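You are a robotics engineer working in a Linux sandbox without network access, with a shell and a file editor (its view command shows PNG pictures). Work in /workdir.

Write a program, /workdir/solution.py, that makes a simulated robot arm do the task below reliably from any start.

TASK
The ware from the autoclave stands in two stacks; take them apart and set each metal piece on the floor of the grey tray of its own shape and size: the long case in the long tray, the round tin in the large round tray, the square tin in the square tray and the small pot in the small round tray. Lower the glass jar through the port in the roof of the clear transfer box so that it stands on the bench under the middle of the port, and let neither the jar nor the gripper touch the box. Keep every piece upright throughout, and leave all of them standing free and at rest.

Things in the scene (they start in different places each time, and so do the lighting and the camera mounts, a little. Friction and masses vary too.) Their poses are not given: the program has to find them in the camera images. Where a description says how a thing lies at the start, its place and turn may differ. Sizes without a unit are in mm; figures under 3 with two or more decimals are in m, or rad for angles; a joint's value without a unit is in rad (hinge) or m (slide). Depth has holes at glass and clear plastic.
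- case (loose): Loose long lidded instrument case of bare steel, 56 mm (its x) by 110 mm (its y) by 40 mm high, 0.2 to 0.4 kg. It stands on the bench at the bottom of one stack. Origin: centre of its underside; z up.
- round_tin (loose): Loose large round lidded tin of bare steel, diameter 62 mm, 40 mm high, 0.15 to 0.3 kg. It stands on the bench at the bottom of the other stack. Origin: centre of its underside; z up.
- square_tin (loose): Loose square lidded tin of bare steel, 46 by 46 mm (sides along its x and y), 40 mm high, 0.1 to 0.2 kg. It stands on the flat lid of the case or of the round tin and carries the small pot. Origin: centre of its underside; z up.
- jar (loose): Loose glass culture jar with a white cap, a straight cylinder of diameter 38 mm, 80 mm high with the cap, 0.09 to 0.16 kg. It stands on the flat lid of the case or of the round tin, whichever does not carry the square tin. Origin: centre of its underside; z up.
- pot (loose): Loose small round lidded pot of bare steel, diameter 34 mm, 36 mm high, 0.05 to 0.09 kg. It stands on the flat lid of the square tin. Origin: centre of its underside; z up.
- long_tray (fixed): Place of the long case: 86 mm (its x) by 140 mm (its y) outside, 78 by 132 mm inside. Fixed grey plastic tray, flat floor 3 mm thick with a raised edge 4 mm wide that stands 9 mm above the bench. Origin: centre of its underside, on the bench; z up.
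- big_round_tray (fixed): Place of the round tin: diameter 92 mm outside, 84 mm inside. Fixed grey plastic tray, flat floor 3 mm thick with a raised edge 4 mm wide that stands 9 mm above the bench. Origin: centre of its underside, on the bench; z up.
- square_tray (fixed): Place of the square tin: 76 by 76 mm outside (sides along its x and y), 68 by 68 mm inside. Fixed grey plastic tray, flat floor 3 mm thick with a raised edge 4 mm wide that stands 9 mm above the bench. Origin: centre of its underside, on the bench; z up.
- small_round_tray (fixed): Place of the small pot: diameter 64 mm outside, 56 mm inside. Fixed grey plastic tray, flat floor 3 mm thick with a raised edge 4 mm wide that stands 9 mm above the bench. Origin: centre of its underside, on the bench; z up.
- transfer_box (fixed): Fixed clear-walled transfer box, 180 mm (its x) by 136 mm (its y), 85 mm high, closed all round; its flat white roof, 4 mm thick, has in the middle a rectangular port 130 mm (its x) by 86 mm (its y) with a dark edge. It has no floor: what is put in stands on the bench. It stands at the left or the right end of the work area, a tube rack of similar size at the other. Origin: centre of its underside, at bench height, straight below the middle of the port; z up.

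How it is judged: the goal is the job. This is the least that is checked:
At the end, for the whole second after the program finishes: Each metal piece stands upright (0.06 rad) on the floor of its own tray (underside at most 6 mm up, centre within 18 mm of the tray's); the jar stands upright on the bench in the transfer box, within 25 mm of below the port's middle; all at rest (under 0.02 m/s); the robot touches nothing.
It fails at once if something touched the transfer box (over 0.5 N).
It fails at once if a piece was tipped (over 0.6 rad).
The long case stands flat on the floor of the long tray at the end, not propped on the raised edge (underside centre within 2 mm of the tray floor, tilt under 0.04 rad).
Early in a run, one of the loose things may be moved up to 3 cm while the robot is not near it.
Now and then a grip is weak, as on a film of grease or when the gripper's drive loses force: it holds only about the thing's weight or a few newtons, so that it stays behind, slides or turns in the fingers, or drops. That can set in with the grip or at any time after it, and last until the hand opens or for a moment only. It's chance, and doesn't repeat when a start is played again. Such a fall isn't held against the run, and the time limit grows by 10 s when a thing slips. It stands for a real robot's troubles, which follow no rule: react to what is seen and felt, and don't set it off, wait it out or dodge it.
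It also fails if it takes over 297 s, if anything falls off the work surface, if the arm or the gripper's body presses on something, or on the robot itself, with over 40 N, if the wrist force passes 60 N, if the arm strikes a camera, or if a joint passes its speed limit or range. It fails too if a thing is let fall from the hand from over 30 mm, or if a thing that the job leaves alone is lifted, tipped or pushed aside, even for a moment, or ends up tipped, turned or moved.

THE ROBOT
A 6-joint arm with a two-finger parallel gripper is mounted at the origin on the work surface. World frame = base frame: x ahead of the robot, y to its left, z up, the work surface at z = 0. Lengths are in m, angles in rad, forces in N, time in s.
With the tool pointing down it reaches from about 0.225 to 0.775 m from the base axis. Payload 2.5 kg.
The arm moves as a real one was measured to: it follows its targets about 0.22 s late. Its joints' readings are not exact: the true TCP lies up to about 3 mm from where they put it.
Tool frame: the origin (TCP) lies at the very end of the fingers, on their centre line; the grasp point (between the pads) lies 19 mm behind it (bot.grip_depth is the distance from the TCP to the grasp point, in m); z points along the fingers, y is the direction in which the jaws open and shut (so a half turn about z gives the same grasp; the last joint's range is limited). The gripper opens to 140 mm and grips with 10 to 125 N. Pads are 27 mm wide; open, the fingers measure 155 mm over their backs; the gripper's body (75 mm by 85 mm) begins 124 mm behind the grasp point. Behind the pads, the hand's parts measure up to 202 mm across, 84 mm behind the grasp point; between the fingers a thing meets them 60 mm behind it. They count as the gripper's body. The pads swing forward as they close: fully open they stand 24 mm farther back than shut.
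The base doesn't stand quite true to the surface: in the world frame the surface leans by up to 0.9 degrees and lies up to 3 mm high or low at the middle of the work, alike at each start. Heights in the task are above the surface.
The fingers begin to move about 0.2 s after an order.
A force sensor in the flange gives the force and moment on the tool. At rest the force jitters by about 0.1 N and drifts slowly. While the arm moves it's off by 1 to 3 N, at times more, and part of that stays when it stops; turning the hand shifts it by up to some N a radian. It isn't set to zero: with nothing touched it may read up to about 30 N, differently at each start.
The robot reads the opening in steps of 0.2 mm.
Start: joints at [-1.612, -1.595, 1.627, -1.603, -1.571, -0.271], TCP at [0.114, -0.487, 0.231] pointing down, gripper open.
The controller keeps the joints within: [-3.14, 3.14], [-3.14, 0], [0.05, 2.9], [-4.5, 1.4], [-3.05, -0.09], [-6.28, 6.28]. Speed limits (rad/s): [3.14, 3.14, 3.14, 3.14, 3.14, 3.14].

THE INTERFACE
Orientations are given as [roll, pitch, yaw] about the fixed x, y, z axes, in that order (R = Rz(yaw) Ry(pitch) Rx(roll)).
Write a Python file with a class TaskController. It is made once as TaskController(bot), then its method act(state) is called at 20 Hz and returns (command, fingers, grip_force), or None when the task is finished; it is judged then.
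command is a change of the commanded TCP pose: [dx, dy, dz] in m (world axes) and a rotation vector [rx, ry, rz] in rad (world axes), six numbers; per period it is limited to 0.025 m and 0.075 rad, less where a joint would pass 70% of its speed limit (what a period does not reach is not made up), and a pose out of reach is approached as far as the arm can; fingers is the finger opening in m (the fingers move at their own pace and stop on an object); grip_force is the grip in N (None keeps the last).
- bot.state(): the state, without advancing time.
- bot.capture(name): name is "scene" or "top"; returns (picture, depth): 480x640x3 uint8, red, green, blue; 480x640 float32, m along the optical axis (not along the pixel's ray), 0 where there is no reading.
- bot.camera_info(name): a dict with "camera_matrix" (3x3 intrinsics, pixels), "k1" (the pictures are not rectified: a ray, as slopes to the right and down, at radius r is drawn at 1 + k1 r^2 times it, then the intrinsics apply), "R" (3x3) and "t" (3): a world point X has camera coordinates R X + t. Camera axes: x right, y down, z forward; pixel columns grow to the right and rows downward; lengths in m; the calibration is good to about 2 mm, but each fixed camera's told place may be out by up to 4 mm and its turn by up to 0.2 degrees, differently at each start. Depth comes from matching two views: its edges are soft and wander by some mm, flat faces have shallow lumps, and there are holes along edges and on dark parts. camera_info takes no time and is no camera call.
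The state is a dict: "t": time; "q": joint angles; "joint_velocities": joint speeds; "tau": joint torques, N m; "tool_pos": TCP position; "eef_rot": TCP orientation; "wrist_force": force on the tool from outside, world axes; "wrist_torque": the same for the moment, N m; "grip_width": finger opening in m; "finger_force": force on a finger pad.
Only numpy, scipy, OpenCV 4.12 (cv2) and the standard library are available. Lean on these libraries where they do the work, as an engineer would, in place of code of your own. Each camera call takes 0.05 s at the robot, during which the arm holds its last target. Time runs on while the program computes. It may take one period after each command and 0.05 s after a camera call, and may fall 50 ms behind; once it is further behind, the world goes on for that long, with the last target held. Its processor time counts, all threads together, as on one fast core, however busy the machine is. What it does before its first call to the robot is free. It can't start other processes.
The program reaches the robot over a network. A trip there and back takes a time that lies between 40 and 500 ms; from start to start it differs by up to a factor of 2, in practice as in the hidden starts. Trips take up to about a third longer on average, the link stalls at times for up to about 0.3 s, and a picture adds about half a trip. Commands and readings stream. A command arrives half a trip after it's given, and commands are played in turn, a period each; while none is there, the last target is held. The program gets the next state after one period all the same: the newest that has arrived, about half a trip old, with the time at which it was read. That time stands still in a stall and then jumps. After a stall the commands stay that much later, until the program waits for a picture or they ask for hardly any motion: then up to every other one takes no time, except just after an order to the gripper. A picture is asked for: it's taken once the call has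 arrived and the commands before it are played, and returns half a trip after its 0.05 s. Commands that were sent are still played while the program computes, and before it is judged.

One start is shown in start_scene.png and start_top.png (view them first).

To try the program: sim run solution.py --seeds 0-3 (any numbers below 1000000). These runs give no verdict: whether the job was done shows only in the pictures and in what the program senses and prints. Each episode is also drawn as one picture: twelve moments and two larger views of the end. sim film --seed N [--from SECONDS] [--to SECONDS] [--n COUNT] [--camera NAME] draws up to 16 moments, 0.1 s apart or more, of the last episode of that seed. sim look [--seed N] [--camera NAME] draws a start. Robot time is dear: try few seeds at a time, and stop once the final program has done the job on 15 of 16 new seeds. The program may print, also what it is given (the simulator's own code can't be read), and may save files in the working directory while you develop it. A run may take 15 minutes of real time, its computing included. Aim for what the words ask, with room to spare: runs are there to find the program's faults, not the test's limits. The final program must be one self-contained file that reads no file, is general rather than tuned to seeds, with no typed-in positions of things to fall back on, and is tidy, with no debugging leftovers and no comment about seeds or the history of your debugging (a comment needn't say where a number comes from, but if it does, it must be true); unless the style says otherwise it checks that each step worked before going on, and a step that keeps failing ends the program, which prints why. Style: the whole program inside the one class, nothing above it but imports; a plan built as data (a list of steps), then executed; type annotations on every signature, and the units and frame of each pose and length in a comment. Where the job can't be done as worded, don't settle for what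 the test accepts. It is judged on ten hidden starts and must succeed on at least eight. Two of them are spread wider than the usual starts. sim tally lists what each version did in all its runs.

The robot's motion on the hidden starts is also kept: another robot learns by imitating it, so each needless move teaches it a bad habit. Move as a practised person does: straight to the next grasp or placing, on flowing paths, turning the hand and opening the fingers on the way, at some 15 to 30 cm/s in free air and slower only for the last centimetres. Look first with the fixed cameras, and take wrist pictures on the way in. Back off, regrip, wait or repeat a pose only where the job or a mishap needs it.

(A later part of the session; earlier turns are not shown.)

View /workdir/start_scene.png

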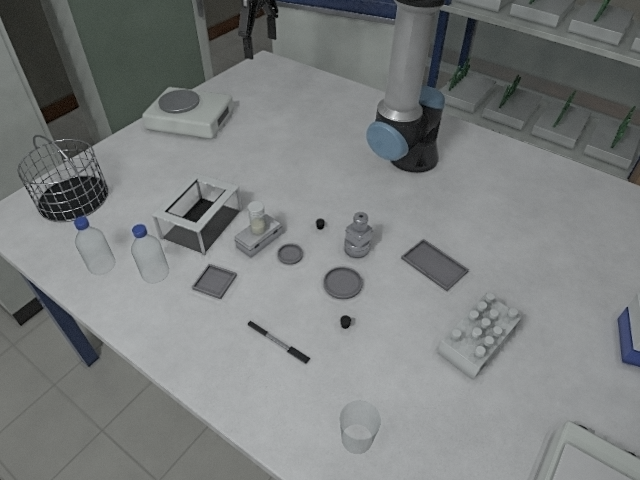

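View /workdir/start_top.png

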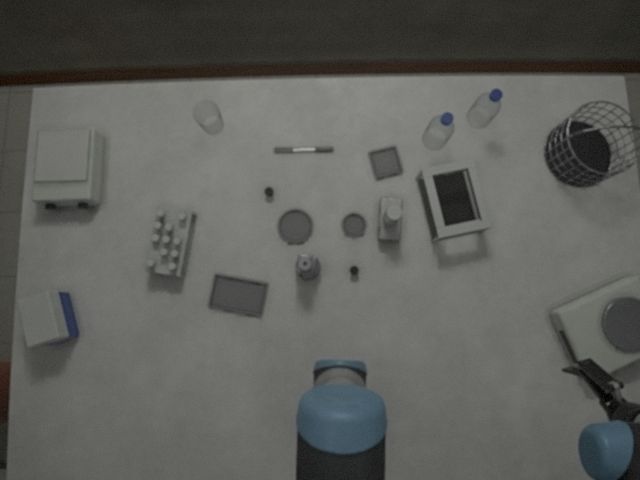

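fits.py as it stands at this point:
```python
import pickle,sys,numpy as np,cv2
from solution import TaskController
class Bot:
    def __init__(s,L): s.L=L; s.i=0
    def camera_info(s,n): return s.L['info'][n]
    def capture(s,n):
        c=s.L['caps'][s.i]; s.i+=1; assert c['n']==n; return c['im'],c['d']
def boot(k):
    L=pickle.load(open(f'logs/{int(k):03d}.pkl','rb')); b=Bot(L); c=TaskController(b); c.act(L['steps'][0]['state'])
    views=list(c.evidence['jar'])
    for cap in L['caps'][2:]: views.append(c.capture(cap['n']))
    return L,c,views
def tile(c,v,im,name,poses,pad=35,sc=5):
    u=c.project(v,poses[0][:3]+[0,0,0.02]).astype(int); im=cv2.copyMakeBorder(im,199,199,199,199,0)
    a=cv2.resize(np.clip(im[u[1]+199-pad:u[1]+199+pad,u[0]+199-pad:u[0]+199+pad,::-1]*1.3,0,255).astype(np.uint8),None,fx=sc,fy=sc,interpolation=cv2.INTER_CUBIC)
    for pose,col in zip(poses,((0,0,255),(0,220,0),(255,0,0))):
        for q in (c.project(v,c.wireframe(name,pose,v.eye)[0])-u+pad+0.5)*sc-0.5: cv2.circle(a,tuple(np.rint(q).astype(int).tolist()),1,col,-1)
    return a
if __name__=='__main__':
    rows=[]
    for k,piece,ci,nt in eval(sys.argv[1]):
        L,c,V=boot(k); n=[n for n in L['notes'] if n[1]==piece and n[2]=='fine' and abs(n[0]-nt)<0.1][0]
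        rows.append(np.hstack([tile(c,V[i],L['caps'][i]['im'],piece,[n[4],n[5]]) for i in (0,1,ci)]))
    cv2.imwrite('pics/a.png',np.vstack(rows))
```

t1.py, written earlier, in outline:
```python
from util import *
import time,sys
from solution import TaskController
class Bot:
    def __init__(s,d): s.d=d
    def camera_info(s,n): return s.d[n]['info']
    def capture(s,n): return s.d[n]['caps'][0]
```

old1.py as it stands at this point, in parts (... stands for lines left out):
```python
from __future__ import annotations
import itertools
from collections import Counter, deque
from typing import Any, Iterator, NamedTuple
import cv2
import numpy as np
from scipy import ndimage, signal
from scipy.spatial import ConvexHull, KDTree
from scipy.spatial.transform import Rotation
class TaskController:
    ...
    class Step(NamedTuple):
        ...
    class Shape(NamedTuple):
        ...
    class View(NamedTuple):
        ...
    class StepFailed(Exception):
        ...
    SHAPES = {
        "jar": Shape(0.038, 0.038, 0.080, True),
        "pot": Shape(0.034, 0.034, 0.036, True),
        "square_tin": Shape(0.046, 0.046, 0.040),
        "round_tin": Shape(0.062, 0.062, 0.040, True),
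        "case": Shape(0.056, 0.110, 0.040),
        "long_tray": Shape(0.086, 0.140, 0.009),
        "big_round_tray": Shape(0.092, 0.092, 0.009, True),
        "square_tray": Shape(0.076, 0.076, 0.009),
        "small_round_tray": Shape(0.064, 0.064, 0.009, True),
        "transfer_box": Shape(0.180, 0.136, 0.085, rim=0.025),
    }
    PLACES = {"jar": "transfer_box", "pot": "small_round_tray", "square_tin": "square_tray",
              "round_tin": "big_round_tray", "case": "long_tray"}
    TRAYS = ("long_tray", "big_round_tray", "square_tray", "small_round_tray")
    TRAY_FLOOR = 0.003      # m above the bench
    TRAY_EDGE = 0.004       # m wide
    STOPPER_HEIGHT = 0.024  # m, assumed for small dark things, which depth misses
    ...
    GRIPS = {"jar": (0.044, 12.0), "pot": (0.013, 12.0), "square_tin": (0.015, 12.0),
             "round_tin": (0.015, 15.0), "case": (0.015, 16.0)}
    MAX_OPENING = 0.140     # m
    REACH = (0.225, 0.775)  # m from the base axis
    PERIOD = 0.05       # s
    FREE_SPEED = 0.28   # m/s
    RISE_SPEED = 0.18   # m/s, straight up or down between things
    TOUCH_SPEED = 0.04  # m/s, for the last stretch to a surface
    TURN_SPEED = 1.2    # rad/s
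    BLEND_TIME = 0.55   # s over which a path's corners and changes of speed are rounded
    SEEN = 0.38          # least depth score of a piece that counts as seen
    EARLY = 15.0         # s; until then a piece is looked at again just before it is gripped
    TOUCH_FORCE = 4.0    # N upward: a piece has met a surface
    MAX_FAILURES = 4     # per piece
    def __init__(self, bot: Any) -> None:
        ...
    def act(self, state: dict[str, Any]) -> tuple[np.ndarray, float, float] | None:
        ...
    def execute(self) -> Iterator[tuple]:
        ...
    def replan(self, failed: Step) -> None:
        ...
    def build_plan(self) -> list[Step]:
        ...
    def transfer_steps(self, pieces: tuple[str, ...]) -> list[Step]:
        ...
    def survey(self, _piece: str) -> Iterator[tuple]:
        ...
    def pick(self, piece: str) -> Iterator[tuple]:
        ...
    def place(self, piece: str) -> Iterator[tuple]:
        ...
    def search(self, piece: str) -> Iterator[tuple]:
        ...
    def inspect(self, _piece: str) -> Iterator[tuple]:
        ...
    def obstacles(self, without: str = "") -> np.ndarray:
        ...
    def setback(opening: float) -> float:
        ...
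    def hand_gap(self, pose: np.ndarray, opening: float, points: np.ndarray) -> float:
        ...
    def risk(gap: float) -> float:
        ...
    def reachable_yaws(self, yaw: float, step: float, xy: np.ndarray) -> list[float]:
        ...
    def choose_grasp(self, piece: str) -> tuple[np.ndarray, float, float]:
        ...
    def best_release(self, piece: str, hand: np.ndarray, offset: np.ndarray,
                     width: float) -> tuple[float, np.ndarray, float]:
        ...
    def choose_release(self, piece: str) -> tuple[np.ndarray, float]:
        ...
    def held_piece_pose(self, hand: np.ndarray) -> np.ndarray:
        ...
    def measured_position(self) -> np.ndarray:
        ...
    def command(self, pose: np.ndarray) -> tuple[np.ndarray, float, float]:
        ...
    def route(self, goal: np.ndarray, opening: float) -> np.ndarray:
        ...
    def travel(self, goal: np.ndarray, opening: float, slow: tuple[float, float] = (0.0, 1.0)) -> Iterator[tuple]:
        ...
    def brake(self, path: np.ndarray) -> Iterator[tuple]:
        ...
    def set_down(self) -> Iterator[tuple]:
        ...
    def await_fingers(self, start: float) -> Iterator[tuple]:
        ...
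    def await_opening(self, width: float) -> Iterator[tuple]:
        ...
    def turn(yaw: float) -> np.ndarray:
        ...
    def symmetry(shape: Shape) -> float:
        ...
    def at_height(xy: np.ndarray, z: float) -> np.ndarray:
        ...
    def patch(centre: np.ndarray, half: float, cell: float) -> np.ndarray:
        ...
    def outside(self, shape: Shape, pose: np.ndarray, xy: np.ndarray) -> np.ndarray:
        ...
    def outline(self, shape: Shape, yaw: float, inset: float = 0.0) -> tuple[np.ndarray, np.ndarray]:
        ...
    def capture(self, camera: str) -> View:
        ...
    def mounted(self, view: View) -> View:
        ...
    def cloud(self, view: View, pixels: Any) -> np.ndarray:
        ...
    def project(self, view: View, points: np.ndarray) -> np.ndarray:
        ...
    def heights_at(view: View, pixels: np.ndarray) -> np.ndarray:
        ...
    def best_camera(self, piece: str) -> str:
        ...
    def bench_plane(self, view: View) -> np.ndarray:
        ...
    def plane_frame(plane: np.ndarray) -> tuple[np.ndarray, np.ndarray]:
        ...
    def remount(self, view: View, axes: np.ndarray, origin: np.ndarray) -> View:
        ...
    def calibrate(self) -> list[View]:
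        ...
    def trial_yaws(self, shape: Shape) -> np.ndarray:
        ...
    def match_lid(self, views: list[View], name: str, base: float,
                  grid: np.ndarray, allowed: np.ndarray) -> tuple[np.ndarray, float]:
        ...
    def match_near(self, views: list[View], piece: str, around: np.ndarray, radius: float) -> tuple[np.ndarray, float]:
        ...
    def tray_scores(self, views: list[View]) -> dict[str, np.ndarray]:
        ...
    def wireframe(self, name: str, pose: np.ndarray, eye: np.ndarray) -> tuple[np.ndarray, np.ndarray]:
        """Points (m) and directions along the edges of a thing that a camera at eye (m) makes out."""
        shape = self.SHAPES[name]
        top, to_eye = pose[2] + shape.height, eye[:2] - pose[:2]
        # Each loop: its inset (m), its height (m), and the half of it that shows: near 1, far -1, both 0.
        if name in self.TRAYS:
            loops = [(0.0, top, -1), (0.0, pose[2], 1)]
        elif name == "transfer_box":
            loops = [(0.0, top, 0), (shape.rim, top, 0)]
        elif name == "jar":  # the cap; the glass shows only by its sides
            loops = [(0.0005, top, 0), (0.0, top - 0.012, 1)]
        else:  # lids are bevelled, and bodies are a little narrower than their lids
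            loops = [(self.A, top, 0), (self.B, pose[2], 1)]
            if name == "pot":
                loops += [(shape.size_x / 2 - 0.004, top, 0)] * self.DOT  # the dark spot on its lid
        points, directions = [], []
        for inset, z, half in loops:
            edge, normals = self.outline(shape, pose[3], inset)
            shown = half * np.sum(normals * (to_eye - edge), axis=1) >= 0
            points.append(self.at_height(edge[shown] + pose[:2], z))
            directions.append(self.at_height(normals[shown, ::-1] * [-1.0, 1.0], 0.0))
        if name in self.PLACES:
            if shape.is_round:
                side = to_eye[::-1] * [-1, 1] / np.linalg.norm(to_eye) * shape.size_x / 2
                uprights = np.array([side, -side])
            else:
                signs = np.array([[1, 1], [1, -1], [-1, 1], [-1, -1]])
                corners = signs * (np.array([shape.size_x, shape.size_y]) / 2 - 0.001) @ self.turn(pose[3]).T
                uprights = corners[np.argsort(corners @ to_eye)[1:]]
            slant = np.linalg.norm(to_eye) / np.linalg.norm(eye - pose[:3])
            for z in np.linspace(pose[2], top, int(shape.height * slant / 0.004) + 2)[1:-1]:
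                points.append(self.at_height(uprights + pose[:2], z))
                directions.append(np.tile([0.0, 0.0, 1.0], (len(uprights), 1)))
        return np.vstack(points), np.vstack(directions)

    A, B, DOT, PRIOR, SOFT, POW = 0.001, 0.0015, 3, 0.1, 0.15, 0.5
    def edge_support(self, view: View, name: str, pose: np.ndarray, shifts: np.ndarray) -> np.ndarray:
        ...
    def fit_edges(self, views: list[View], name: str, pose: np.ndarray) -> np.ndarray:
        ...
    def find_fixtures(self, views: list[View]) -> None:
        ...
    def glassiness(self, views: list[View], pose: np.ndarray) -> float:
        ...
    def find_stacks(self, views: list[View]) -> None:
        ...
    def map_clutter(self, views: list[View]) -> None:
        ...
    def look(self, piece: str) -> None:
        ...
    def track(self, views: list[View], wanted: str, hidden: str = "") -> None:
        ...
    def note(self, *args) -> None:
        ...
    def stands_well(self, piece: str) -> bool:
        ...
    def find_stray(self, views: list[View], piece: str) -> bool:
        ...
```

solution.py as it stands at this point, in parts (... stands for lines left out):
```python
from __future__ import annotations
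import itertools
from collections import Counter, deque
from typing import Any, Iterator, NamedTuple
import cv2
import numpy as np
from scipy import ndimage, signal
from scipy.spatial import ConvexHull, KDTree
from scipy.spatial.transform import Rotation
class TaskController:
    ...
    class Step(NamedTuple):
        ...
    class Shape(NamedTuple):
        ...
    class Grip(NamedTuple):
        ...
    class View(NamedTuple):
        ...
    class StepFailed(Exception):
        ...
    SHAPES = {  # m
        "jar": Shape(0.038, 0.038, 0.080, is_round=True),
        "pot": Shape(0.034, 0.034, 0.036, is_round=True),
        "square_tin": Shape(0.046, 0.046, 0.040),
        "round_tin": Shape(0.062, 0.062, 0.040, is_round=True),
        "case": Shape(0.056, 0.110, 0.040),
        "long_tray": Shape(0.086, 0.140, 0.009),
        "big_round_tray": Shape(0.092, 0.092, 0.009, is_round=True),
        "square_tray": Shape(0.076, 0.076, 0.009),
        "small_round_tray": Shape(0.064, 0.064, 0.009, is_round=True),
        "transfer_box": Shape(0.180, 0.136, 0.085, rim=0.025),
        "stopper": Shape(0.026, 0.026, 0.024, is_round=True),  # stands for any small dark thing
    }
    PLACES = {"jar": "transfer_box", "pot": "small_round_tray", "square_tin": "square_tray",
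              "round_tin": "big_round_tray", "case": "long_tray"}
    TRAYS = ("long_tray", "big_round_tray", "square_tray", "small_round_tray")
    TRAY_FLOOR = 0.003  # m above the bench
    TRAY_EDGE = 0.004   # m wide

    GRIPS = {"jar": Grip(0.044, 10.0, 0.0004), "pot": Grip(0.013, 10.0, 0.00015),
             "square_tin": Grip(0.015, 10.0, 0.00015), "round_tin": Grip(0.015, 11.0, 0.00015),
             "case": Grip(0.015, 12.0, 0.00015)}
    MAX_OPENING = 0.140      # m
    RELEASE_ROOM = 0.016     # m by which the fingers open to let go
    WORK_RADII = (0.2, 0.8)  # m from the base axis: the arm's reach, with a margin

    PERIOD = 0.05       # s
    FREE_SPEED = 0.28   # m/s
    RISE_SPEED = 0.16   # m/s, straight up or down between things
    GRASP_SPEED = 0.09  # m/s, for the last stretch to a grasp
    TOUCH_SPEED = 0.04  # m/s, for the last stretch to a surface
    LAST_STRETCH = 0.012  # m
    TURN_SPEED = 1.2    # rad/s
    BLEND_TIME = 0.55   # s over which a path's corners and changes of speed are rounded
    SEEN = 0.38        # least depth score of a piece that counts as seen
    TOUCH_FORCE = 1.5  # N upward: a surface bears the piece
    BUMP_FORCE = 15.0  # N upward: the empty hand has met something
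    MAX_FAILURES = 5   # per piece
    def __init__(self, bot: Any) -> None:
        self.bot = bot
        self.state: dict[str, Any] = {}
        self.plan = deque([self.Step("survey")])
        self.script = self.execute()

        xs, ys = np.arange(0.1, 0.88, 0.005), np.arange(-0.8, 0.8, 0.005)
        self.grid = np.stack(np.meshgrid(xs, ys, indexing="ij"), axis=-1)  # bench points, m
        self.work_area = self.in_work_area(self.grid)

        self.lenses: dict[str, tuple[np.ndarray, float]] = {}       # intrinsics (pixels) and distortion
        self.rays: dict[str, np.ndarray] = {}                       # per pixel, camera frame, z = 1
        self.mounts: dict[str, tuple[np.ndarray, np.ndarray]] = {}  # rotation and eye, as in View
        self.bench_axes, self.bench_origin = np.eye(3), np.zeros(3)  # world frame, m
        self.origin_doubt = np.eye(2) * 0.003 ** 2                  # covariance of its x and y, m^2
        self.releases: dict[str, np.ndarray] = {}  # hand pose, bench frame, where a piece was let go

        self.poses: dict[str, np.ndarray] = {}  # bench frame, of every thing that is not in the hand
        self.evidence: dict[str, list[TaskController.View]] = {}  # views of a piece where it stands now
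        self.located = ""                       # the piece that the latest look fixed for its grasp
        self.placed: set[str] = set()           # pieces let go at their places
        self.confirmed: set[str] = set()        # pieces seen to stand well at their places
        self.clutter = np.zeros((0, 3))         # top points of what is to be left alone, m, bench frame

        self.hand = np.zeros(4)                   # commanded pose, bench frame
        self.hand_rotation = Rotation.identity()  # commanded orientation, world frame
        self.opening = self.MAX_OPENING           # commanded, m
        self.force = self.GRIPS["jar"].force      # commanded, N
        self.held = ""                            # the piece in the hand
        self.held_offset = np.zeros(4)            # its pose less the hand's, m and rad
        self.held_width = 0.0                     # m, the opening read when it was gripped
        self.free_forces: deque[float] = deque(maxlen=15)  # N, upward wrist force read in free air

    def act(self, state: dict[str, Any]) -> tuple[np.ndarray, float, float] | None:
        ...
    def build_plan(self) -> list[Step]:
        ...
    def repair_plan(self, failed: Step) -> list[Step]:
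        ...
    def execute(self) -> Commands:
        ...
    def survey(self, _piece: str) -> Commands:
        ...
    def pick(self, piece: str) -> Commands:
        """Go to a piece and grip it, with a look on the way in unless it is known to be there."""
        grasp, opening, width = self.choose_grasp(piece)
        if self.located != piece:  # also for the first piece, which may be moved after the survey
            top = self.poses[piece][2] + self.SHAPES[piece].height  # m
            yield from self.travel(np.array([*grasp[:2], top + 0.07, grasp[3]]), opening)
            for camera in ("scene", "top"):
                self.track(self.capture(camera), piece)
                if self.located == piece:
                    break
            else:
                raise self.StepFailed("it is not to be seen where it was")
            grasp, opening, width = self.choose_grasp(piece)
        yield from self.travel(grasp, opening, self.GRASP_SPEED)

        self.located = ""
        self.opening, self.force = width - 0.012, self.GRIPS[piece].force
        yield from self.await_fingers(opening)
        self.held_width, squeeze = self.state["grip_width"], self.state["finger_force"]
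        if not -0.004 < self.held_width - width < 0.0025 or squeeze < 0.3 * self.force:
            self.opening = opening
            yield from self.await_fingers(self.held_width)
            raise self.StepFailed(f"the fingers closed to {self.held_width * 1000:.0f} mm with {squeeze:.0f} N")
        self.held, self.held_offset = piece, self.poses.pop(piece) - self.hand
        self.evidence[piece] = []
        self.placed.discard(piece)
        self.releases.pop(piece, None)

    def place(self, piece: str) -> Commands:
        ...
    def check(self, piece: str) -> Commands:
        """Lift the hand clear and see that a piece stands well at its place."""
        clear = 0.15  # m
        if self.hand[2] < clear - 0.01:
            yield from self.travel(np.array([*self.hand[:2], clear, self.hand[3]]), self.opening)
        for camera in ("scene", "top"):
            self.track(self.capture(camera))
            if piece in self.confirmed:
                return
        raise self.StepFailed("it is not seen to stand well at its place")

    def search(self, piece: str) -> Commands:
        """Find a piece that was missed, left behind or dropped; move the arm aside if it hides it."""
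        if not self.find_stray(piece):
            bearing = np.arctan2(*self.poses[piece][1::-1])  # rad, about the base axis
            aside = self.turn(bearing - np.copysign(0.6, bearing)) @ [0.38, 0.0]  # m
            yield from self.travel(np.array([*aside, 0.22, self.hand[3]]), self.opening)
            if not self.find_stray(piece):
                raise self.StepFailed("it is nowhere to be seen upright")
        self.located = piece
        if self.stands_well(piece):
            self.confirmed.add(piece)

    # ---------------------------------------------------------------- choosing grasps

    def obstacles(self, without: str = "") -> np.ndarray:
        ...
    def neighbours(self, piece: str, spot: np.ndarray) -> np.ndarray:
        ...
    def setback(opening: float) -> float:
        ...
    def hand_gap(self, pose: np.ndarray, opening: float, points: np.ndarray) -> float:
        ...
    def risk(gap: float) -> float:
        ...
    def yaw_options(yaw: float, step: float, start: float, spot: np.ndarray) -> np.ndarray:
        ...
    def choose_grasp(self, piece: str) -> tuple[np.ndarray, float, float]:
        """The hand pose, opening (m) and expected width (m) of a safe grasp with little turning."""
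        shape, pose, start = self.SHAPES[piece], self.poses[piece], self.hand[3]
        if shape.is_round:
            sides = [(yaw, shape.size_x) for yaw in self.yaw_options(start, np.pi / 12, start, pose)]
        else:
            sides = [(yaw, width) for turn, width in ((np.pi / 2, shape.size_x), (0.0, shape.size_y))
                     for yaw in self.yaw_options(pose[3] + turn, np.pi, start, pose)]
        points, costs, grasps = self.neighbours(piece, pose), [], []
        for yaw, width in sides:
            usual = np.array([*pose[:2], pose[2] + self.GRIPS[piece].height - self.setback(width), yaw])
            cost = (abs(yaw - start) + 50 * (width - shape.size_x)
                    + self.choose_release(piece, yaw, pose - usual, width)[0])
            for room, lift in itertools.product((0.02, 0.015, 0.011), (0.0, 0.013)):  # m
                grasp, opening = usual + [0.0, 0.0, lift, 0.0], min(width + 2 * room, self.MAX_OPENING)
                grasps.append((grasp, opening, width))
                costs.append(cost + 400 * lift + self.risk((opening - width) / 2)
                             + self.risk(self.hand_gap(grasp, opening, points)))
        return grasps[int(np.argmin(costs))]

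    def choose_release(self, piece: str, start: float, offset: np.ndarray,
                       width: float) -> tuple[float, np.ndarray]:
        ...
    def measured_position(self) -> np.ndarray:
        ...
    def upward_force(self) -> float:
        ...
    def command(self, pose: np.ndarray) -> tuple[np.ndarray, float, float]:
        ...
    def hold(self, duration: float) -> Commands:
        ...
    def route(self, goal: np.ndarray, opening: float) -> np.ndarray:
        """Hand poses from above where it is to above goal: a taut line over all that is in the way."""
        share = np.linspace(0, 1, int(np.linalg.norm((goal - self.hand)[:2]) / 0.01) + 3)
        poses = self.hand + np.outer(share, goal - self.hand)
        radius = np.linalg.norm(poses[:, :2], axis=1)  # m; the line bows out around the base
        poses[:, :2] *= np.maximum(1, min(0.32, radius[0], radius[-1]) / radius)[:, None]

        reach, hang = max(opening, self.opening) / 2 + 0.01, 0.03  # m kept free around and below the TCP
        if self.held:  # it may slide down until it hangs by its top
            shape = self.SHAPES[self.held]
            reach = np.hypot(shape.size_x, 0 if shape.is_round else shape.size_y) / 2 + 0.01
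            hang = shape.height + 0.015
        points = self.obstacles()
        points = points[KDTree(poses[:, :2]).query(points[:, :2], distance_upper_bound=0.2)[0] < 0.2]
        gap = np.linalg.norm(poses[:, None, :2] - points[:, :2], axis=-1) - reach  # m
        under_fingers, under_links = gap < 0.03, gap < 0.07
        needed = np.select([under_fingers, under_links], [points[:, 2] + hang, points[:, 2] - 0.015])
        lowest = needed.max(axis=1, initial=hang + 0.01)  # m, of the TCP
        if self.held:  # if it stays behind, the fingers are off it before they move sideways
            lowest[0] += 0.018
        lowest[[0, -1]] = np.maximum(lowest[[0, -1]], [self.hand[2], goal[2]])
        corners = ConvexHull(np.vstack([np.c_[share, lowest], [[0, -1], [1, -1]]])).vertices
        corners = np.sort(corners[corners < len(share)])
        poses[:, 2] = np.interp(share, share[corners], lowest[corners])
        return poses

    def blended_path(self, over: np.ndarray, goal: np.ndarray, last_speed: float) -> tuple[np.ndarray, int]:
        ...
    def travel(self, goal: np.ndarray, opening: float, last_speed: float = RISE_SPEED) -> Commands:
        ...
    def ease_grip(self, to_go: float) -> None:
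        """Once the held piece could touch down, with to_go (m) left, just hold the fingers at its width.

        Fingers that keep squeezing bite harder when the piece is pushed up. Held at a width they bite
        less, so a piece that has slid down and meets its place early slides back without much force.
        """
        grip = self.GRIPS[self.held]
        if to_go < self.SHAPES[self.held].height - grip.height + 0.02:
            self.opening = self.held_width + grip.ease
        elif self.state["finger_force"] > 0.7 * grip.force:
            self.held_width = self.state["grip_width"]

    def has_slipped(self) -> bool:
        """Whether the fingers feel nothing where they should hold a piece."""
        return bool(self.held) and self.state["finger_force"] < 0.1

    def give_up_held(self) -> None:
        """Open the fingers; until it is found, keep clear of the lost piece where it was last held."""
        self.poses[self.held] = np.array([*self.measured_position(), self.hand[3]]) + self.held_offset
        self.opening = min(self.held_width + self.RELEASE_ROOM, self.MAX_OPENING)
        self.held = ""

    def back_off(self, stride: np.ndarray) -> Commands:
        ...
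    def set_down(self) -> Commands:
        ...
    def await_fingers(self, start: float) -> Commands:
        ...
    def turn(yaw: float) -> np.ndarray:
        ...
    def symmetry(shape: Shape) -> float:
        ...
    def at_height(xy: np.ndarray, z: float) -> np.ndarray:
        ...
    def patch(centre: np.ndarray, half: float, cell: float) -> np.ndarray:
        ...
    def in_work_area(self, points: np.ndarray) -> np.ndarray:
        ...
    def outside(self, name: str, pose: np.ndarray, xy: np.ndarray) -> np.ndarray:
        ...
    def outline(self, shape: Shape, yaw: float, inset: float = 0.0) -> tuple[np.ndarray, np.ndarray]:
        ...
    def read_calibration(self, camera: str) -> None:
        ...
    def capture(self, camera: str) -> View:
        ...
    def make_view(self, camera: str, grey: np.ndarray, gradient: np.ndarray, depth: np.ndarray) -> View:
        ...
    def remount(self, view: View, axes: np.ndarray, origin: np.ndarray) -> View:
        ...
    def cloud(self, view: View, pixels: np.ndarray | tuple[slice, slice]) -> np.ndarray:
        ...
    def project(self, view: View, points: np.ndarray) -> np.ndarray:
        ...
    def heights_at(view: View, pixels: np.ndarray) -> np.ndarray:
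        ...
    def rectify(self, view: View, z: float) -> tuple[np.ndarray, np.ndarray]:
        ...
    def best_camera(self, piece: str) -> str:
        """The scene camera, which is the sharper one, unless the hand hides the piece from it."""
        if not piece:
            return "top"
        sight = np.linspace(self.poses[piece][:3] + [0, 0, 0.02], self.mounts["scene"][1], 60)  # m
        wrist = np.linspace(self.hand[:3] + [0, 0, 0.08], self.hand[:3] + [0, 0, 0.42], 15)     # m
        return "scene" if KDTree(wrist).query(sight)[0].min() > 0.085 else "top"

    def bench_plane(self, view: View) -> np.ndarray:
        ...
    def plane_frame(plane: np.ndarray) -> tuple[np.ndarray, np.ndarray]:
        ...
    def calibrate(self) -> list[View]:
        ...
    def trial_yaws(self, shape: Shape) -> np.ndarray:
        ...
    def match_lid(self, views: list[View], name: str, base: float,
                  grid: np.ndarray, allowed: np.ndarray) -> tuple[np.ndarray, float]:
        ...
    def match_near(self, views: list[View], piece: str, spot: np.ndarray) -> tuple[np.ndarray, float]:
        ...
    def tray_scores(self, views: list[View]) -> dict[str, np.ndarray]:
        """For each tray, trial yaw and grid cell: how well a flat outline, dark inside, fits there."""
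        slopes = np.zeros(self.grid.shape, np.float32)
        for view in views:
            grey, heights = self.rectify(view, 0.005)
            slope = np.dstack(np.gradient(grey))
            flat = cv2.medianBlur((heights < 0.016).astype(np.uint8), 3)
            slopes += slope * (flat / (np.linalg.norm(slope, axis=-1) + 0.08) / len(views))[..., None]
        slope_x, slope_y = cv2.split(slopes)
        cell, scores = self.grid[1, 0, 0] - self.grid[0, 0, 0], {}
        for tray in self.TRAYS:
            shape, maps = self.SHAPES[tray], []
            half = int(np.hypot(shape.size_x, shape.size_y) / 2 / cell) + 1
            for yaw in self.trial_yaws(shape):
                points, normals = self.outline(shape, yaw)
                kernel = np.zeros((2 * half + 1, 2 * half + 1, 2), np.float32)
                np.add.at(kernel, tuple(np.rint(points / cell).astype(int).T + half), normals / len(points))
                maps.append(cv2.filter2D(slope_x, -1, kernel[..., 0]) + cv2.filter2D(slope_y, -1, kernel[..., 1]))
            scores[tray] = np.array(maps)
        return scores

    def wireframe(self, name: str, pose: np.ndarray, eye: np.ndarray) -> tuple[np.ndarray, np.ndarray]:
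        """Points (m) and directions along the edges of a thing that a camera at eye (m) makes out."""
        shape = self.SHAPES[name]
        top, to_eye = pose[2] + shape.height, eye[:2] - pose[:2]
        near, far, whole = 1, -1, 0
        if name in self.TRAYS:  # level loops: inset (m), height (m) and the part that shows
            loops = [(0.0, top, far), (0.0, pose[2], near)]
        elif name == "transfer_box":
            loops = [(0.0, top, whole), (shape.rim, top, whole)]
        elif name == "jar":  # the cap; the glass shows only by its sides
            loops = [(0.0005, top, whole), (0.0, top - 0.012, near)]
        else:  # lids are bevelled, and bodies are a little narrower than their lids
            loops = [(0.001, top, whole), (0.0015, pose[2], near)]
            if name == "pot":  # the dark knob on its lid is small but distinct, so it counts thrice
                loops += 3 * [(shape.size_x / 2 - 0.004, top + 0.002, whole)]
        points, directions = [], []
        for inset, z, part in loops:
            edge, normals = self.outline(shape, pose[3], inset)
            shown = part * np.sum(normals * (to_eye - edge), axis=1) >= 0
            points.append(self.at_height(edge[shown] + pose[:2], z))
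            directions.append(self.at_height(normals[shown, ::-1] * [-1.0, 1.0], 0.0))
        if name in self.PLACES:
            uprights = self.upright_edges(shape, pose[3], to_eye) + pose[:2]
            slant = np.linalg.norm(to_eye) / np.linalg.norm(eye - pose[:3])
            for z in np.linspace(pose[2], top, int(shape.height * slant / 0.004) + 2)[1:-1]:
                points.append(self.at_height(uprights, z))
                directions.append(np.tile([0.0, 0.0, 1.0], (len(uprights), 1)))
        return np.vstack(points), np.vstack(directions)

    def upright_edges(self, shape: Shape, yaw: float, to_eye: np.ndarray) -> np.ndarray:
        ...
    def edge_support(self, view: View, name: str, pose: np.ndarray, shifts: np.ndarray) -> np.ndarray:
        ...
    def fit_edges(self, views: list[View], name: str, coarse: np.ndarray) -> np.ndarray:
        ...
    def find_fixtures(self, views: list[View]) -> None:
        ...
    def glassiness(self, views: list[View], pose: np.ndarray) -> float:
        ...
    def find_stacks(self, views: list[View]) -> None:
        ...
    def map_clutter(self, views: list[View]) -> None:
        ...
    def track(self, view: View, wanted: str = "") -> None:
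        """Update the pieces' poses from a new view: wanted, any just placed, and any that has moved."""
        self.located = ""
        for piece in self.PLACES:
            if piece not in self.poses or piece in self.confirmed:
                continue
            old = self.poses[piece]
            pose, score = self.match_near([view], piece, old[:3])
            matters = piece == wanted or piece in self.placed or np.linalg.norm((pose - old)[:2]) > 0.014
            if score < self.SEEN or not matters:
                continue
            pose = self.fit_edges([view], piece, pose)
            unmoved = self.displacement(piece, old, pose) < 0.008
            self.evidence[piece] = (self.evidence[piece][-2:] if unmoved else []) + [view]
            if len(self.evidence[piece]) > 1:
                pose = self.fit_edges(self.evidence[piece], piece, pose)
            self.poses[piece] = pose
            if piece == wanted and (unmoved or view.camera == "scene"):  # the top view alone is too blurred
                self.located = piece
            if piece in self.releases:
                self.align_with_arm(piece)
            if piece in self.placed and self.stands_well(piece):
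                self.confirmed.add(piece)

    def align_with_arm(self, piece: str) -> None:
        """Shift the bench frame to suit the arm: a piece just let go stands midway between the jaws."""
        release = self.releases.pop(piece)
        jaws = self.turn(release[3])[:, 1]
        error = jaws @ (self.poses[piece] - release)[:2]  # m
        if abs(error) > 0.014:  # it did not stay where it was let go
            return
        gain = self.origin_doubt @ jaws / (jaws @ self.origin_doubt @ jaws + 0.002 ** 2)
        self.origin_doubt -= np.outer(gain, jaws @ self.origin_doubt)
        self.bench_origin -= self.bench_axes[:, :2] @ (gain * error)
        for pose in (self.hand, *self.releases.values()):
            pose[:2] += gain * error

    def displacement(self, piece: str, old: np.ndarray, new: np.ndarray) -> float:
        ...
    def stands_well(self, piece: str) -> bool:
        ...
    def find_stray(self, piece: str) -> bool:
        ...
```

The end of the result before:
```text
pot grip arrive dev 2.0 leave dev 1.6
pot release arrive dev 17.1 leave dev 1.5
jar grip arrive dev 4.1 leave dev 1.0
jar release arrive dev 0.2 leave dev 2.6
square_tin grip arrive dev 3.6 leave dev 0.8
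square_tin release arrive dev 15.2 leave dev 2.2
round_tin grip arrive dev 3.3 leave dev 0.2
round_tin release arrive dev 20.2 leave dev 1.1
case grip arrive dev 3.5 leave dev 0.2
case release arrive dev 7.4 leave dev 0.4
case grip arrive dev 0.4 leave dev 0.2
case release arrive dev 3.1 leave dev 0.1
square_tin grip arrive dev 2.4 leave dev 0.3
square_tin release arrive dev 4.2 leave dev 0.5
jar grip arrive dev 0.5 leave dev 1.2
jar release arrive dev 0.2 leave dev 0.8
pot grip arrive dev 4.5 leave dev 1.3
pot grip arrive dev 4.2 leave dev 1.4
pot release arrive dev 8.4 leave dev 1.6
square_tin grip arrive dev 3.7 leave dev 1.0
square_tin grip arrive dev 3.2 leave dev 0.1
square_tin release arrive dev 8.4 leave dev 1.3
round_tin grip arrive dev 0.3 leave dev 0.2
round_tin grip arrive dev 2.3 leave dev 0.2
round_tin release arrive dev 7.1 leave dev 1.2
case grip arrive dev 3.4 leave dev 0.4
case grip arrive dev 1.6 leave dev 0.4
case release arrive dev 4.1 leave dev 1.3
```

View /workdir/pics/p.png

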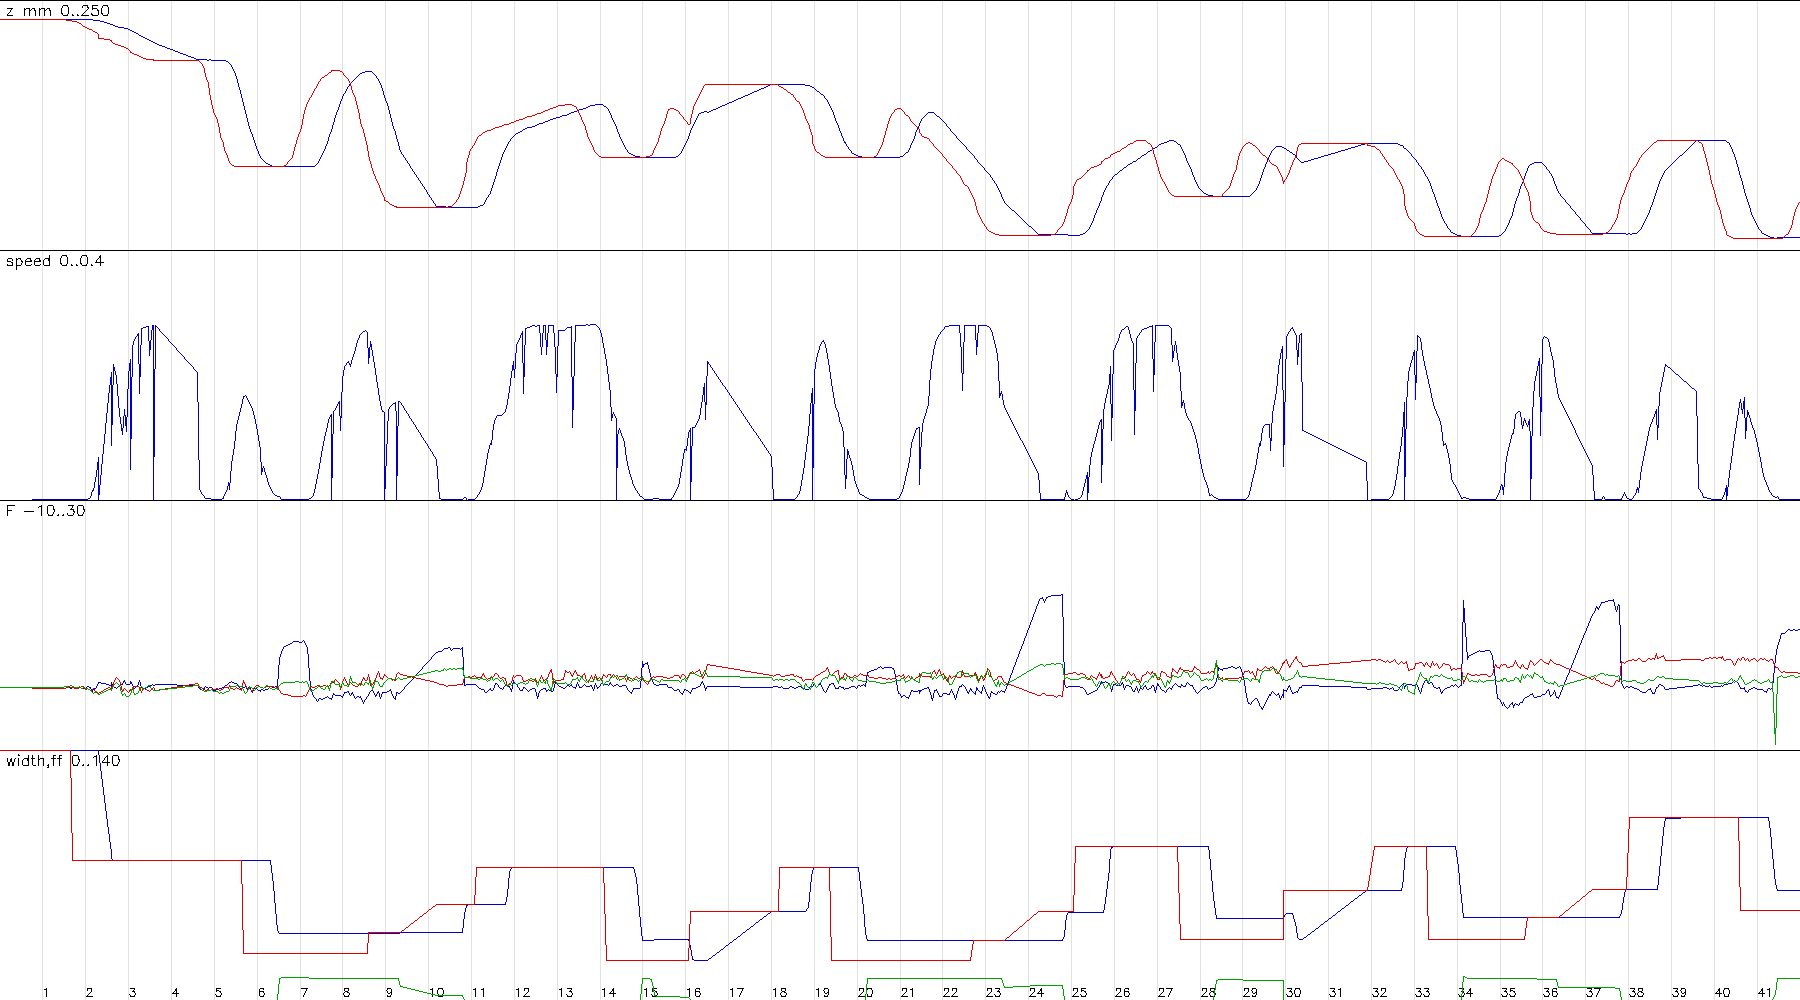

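```bash
cd /workdir; cat > ease.py <<'E'
import pickle,numpy as np,sys
from collections import defaultdict
R=defaultdict(list)
for k in map(int,sys.argv[1:]):
  L=pickle.load(open(f'logs/{k:03d}.pkl','rb')); S=L['steps']
  for i in range(1,len(S)):
    if S[i-1]['held'] and not S[i]['held'] and S[i-1]['hand'][2]<0.05:
        w=S[i-24:i]; f=[s['state']['finger_force'] for s in w]
        R[S[i-1]['held']].append('%.1f>%.1f>%.1f'%(f[0],min(f[:-5]),f[-1]))
for k in R: print(k,' '.join(R[k]))
E
python3 ease.py $(seq 12 21)
```

```text
jar 11.9>2.2>2.3 13.0>13.0>2.7 12.3>12.3>2.2 12.0>3.7>2.6 12.5>2.0>2.5 11.6>11.6>2.3 11.6>11.6>2.6 11.6>11.6>2.7 11.9>2.3>2.4 11.8>7.8>2.7
pot 11.7>8.5>7.7 11.6>11.6>7.8 11.7>11.7>10.2 11.6>11.6>7.6 11.6>7.1>7.2 8.9>8.9>7.5 11.5>9.8>8.5 11.6>11.6>8.2 11.9>11.9>9.5 11.9>7.2>8.1
square_tin 11.1>11.1>8.1 11.7>11.7>7.9 11.1>11.1>6.2 11.6>11.6>7.1 11.4>11.4>7.5 11.7>11.7>8.6 11.7>6.9>7.8 11.1>11.1>7.9 11.7>11.7>8.3 13.1>7.4>7.8 11.8>7.3>6.9
round_tin 11.5>8.9>9.0 11.5>11.5>8.8 11.4>11.4>7.9 11.4>11.4>8.7 11.4>7.4>8.4 11.4>11.4>8.4 11.6>10.1>8.5 11.6>11.6>9.2 11.4>11.4>9.1 11.5>10.1>8.7
case 12.9>9.6>11.1 12.7>12.7>6.6 12.5>12.5>8.0 12.9>12.9>6.1 12.6>7.7>8.6 12.4>12.4>8.2 12.6>5.2>6.0 12.8>12.8>6.4 12.7>12.7>6.4 6.9>1.1>0.3 12.6>6.3>6.6
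```

```bash
cd /workdir; export OMP_NUM_THREADS=1 OPENBLAS_NUM_THREADS=1; python3 - <<'E'
s=open('solution.py').read()
def rep(a,b,n=1):
    global s
    assert s.count(a)==n,a
    s=s.replace(a,b)
rep('''        if to_go < self.SHAPES[self.held].height - grip.height + 0.02:
            self.opening = self.held_width + grip.ease
        elif self.state["finger_force"] > 0.7 * grip.force:
            self.held_width = self.state["grip_width"]
''','''        if self.opening < self.held_width and self.state["finger_force"] > 0.9 * grip.force:  # still firm
            self.held_width = self.state["grip_width"]
            if to_go < self.SHAPES[self.held].height - grip.height + 0.02:
                self.opening = self.held_width + grip.ease
''')
rep('Grip(0.044, 10.0, 0.0004)','Grip(0.044, 10.0, 0.0002)')
rep('Grip(0.015, 12.0, 0.00015)','Grip(0.015, 12.0, 0.0001)')
rep('abs(error) > 0.014','abs(error) > 0.012')
rep('''            lowest[0] += 0.018
''','''            lowest[0] += 0.018
        else:  # the fingers come straight down around the next piece
            lowest[-1] += 0.01
''')
rep('''        self.held = ""

    def back_off''','''        self.held = ""
        self.confirmed.clear()  # it may have hit one of the others

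    def back_off''')
rep('''        if self.stands_well(piece):
            self.confirmed.add(piece)

    # ----''','''        if self.stands_well(piece):
            self.placed.add(piece)
            self.confirmed.add(piece)

    # ----''')
open('solution.py','w').write(s)
E
cat > t7.py <<'E'
from fits import *
from scipy.spatial import KDTree
R={'scene':[],'top':[]}
for k in list(range(0,9))+list(range(12,22)):
    L,c,V=boot(k)
    for cap,v in zip(L['caps'],V):
        if not cap['held']: continue
        h=cap['hand']
        for p in c.PLACES:
            if p not in cap['poses'] or p=='jar': continue
            po=cap['poses'][p]; sc=c.match_near([v],p,po[:3])[1]
            sight=np.linspace(po[:3]+[0,0,0.03],v.eye,120)
            col=np.linspace(h[:3]+[0,0,0.08],h[:3]+[0,0,0.42],15)
            u=h[:2]/np.linalg.norm(h[:2]); side=np.array([u[1],-u[0],0])*0.06
            arm=np.linspace(h[:3]+[0,0,0.4]+side,np.r_[0.25*u,0.5]+side,15)
            R[v.camera].append((KDTree(col).query(sight)[0].min(),KDTree(arm).query(sight)[0].min(),sc))
for n in R:
    r=np.array(R[n]); print(n,len(r))
    for a,b,s in sorted(map(tuple,r)):
        if a<0.13 or s<0.38 or (n=='top' and b<0.15): print('  %.3f %.3f %.2f %s'%(a,b,s,'X' if s<0.38 else ''))
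E
python3 t7.py
```

```text
scene 217
  0.005 0.213 0.13 X
  0.010 0.190 0.15 X
  0.025 0.216 0.17 X
  0.026 0.237 0.17 X
  0.037 0.134 0.20 X
  0.038 0.115 0.26 X
  0.065 0.139 0.69 
  0.066 0.159 0.45 
  0.074 0.289 0.67 
  0.075 0.161 0.82 
  0.078 0.177 0.62 
  0.082 0.147 0.80 
  0.086 0.096 0.81 
  0.095 0.165 0.81 
  0.097 0.214 0.86 
  0.102 0.203 0.74 
  0.107 0.130 0.81 
  0.109 0.110 0.81 
  0.113 0.260 0.86 
  0.124 0.354 0.76 
  0.129 0.165 0.83 
  0.130 0.097 0.48 
top 93
  0.039 0.048 0.59 
  0.045 0.032 0.66 
  0.066 0.008 0.79 
  0.077 0.101 0.82 
  0.094 0.036 0.68 
  0.097 0.156 0.70 
  0.109 0.141 0.78 
  0.117 0.022 0.12 X
  0.122 0.178 0.80 
  0.126 0.027 0.34 X
  0.127 0.014 0.38 X
  0.130 0.050 0.16 X
  0.131 0.025 0.74 
  0.138 0.025 0.81 
  0.140 0.009 0.11 X
  0.141 0.070 0.74 
  0.152 0.110 0.79 
  0.153 0.046 0.75 
  0.153 0.067 0.15 X
  0.156 0.037 0.14 X
  0.163 0.055 0.13 X
  0.165 0.084 0.85 
  0.174 0.005 0.11 X
  0.176 0.097 0.82 
  0.178 0.107 0.52 
  0.185 0.104 0.76 
  0.188 0.058 0.18 X
  0.198 0.108 0.50 
  0.200 0.114 0.79 
  0.201 0.067 0.18 X
  0.204 0.019 0.12 X
  0.205 0.023 0.15 X
  0.211 0.098 0.50 
  0.224 0.080 0.36 X
  0.228 0.087 0.58 
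  0.229 0.036 0.17 X
  0.231 0.145 0.88 
  0.239 0.127 0.79 
  0.247 0.043 0.71 
  0.249 0.014 0.14 X
  0.257 0.092 0.83 
  0.259 0.096 0.79 
  0.269 0.122 0.81 
  0.278 0.060 0.55 
  0.283 0.022 0.17 X
  0.305 0.053 0.36 X
  0.329 0.127 0.86 
  0.354 0.089 0.74 
  0.355 0.088 0.46 
  0.383 0.099 0.82
```

```bash
cd /workdir; export OMP_NUM_THREADS=1 OPENBLAS_NUM_THREADS=1; python3 - <<'E'
s=open('solution.py').read()
def rep(a,b,n=1):
    global s
    assert s.count(a)==n,a
    s=s.replace(a,b)
rep('.min() > 0.085 else','.min() > 0.06 else')
rep('''            for camera in ("scene", "top"):
                self.track(self.capture(camera), piece)
''','''            for camera in ("scene", "scene", "top"):  # a piece found moved takes a second picture
                self.track(self.capture(camera), piece)
''')
rep('''            if piece == wanted and (unmoved or view.camera == "scene"):  # the top view alone is too blurred
''','''            if piece == wanted and unmoved:
''')
rep('''        return bool(self.held) and self.state["finger_force"] < 0.1
''','''        return bool(self.held) and (self.state["finger_force"] < 0.02
                                    or self.state["grip_width"] < self.held_width - 0.004)
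''')
rep('''        """Whether the fingers feel nothing where they should hold a piece."""''','''        """Whether the fingers feel nothing, or have closed too far, where they should hold a piece."""''')
rep('the dark knob on its lid','the dark spot on its lid')
rep('''        return grasps[int(np.argmin(costs))]
''','''        grasp, opening, width = grasps[int(np.argmin(costs))]
        if self.hand_gap(grasp, opening, points) < -0.003:
            raise self.StepFailed("there is no room for the fingers")
        return grasp, opening, width
''')
rep('''        slopes = np.zeros(self.grid.shape, np.float32)
''','''        slopes, witnesses = np.zeros(self.grid.shape, np.float32), np.zeros(self.grid.shape[:2], np.float32)
''')
rep('''            slopes += slope * (flat / (np.linalg.norm(slope, axis=-1) + 0.08) / len(views))[..., None]
        slope_x, slope_y = cv2.split(slopes)
''','''            slopes += slope * (flat / (np.linalg.norm(slope, axis=-1) + 0.08))[..., None]
            witnesses += flat
        slope_x, slope_y = cv2.split(slopes / np.maximum(witnesses, 1)[..., None])
        flat_middle = ndimage.minimum_filter(witnesses, 5) > 0
''')
rep('scores[tray] = np.array(maps)','scores[tray] = np.array(maps) * flat_middle')
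open('solution.py','w').write(s)
E
cat > t8.py <<'E'
from t1 import *
import copy,pickle
for k in range(20):
    d=load(k); c=TaskController(Bot(d)); c.act(d['state']); V=c.evidence['jar']
    free=c.work_area&(c.outside('transfer_box',c.poses['transfer_box'],c.grid)>0.02); sc=c.tray_scores(V); out=[]
    own={t:c.outside(t,c.poses[t],c.grid)<0.02 for t in c.TRAYS}; rest=free&~np.any(list(own.values()),0)
    for t in c.TRAYS: out.append('%.2f/%.2f/%.2f'%((sc[t]*own[t]).max(),(sc[t]*(free&~own[t])).max(),(sc[t]*rest).max()))
    worst=0
    for t in c.TRAYS:   # hide the tray from the scene camera
        e=copy.deepcopy(d); im,de=e['scene']['caps'][0]; px=c.project(V[1],c.at_height(c.outline(c.SHAPES[t],c.poses[t][3],-0.012)[0]+c.poses[t][:2],0.005))
        m=cv2.fillConvexPoly(np.zeros((480,640),np.uint8),cv2.convexHull(px.astype(np.int32)),1)>0; im[m]=170; de[m]*=0.9
        c2=TaskController(Bot(e)); c2.act(d['state'])
        worst=max(worst,*[np.linalg.norm((c2.poses[n]-c.poses[n])[:2]) for n in c.TRAYS])
    jar=c.SHAPES['jar']; f=c.work_area.copy()
    for n in ('jar','pot'): f&=c.outside('jar',c.poses[n],c.grid)>0.03
    print(k,*out,'hidden err %.1f'%(worst*1e3),'third top %.2f'%c.match_lid(V,'jar',0.037,c.grid,f)[1],'box2 %.2f'%c.match_lid(V[:1],'transfer_box',0,c.grid,c.work_area&(c.outside('transfer_box',c.poses['transfer_box'],c.grid)>0.05))[1])
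lo=[]
for k in list(range(12,21)):
    S=pickle.load(open(f'logs/{k:03d}.pkl','rb'))['steps']; lo.append(round(min(s['state']['finger_force'] for s in S if s['held']),2))
print(lo)
E
python3 t8.py
```

```text
0 0.66/0.39/0.34 0.72/0.63/0.27 0.70/0.43/0.29 0.70/0.32/0.32 hidden err 1.2 third top 0.21 box2 0.17
1 0.75/0.40/0.30 0.74/0.63/0.27 0.68/0.43/0.33 0.70/0.36/0.36 hidden err 2.2 third top 0.18 box2 0.15
2 0.70/0.40/0.31 0.75/0.63/0.30 0.70/0.44/0.32 0.73/0.41/0.41 hidden err 2.4 third top 0.22 box2 0.19
3 0.69/0.39/0.32 0.77/0.61/0.27 0.67/0.47/0.30 0.74/0.33/0.33 hidden err 2.5 third top 0.25 box2 0.16
4 0.70/0.39/0.27 0.74/0.63/0.25 0.73/0.43/0.31 0.60/0.32/0.28 hidden err 3.5 third top 0.22 box2 0.14
5 0.57/0.39/0.36 0.70/0.61/0.38 0.68/0.39/0.39 0.67/0.32/0.29 hidden err 1.5 third top 0.20 box2 0.19
6 0.75/0.40/0.34 0.75/0.62/0.25 0.69/0.45/0.26 0.72/0.40/0.29 hidden err 1.3 third top 0.21 box2 0.16
7 0.67/0.39/0.31 0.70/0.60/0.19 0.71/0.38/0.27 0.69/0.31/0.31 hidden err 2.5 third top 0.16 box2 0.19
8 0.65/0.39/0.28 0.73/0.59/0.24 0.68/0.37/0.27 0.61/0.33/0.32 hidden err 1.6 third top 0.21 box2 0.16
9 0.65/0.35/0.30 0.72/0.57/0.28 0.64/0.35/0.31 0.65/0.31/0.31 hidden err 2.6 third top 0.16 box2 0.15
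10 0.61/0.41/0.26 0.66/0.56/0.22 0.60/0.38/0.23 0.59/0.34/0.26 hidden err 2.4 third top 0.20 box2 0.16
11 0.71/0.45/0.29 0.74/0.64/0.19 0.74/0.43/0.26 0.70/0.34/0.30 hidden err 1.0 third top 0.16 box2 0.14
12 0.72/0.39/0.26 0.74/0.63/0.20 0.74/0.41/0.26 0.75/0.37/0.30 hidden err 1.7 third top 0.18 box2 0.16
13 0.72/0.41/0.24 0.65/0.63/0.27 0.67/0.42/0.30 0.70/0.48/0.48 hidden err 1.0 third top 0.19 box2 0.20
14 0.69/0.38/0.26 0.68/0.62/0.24 0.69/0.42/0.24 0.68/0.32/0.28 hidden err 0.9 third top 0.17 box2 0.16
15 0.62/0.42/0.25 0.74/0.64/0.19 0.68/0.40/0.26 0.72/0.33/0.29 hidden err 1.7 third top 0.17 box2 0.15
16 0.61/0.42/0.25 0.74/0.61/0.21 0.68/0.42/0.26 0.72/0.35/0.34 hidden err 1.5 third top 0.17 box2 0.17
17 0.54/0.43/0.28 0.67/0.62/0.30 0.69/0.36/0.28 0.67/0.32/0.29 hidden err 3.1 third top 0.18 box2 0.16
18 0.48/0.43/0.25 0.70/0.60/0.20 0.70/0.39/0.25 0.65/0.33/0.28 hidden err 1.7 third top 0.16 box2 0.15
19 0.71/0.41/0.27 0.72/0.63/0.20 0.65/0.36/0.25 0.67/0.33/0.30 hidden err 1.3 third top 0.17 box2 0.16
[2.22, 2.62, 2.14, 1.29, 2.02, 2.29, 2.46, 2.63, 0.28]
```

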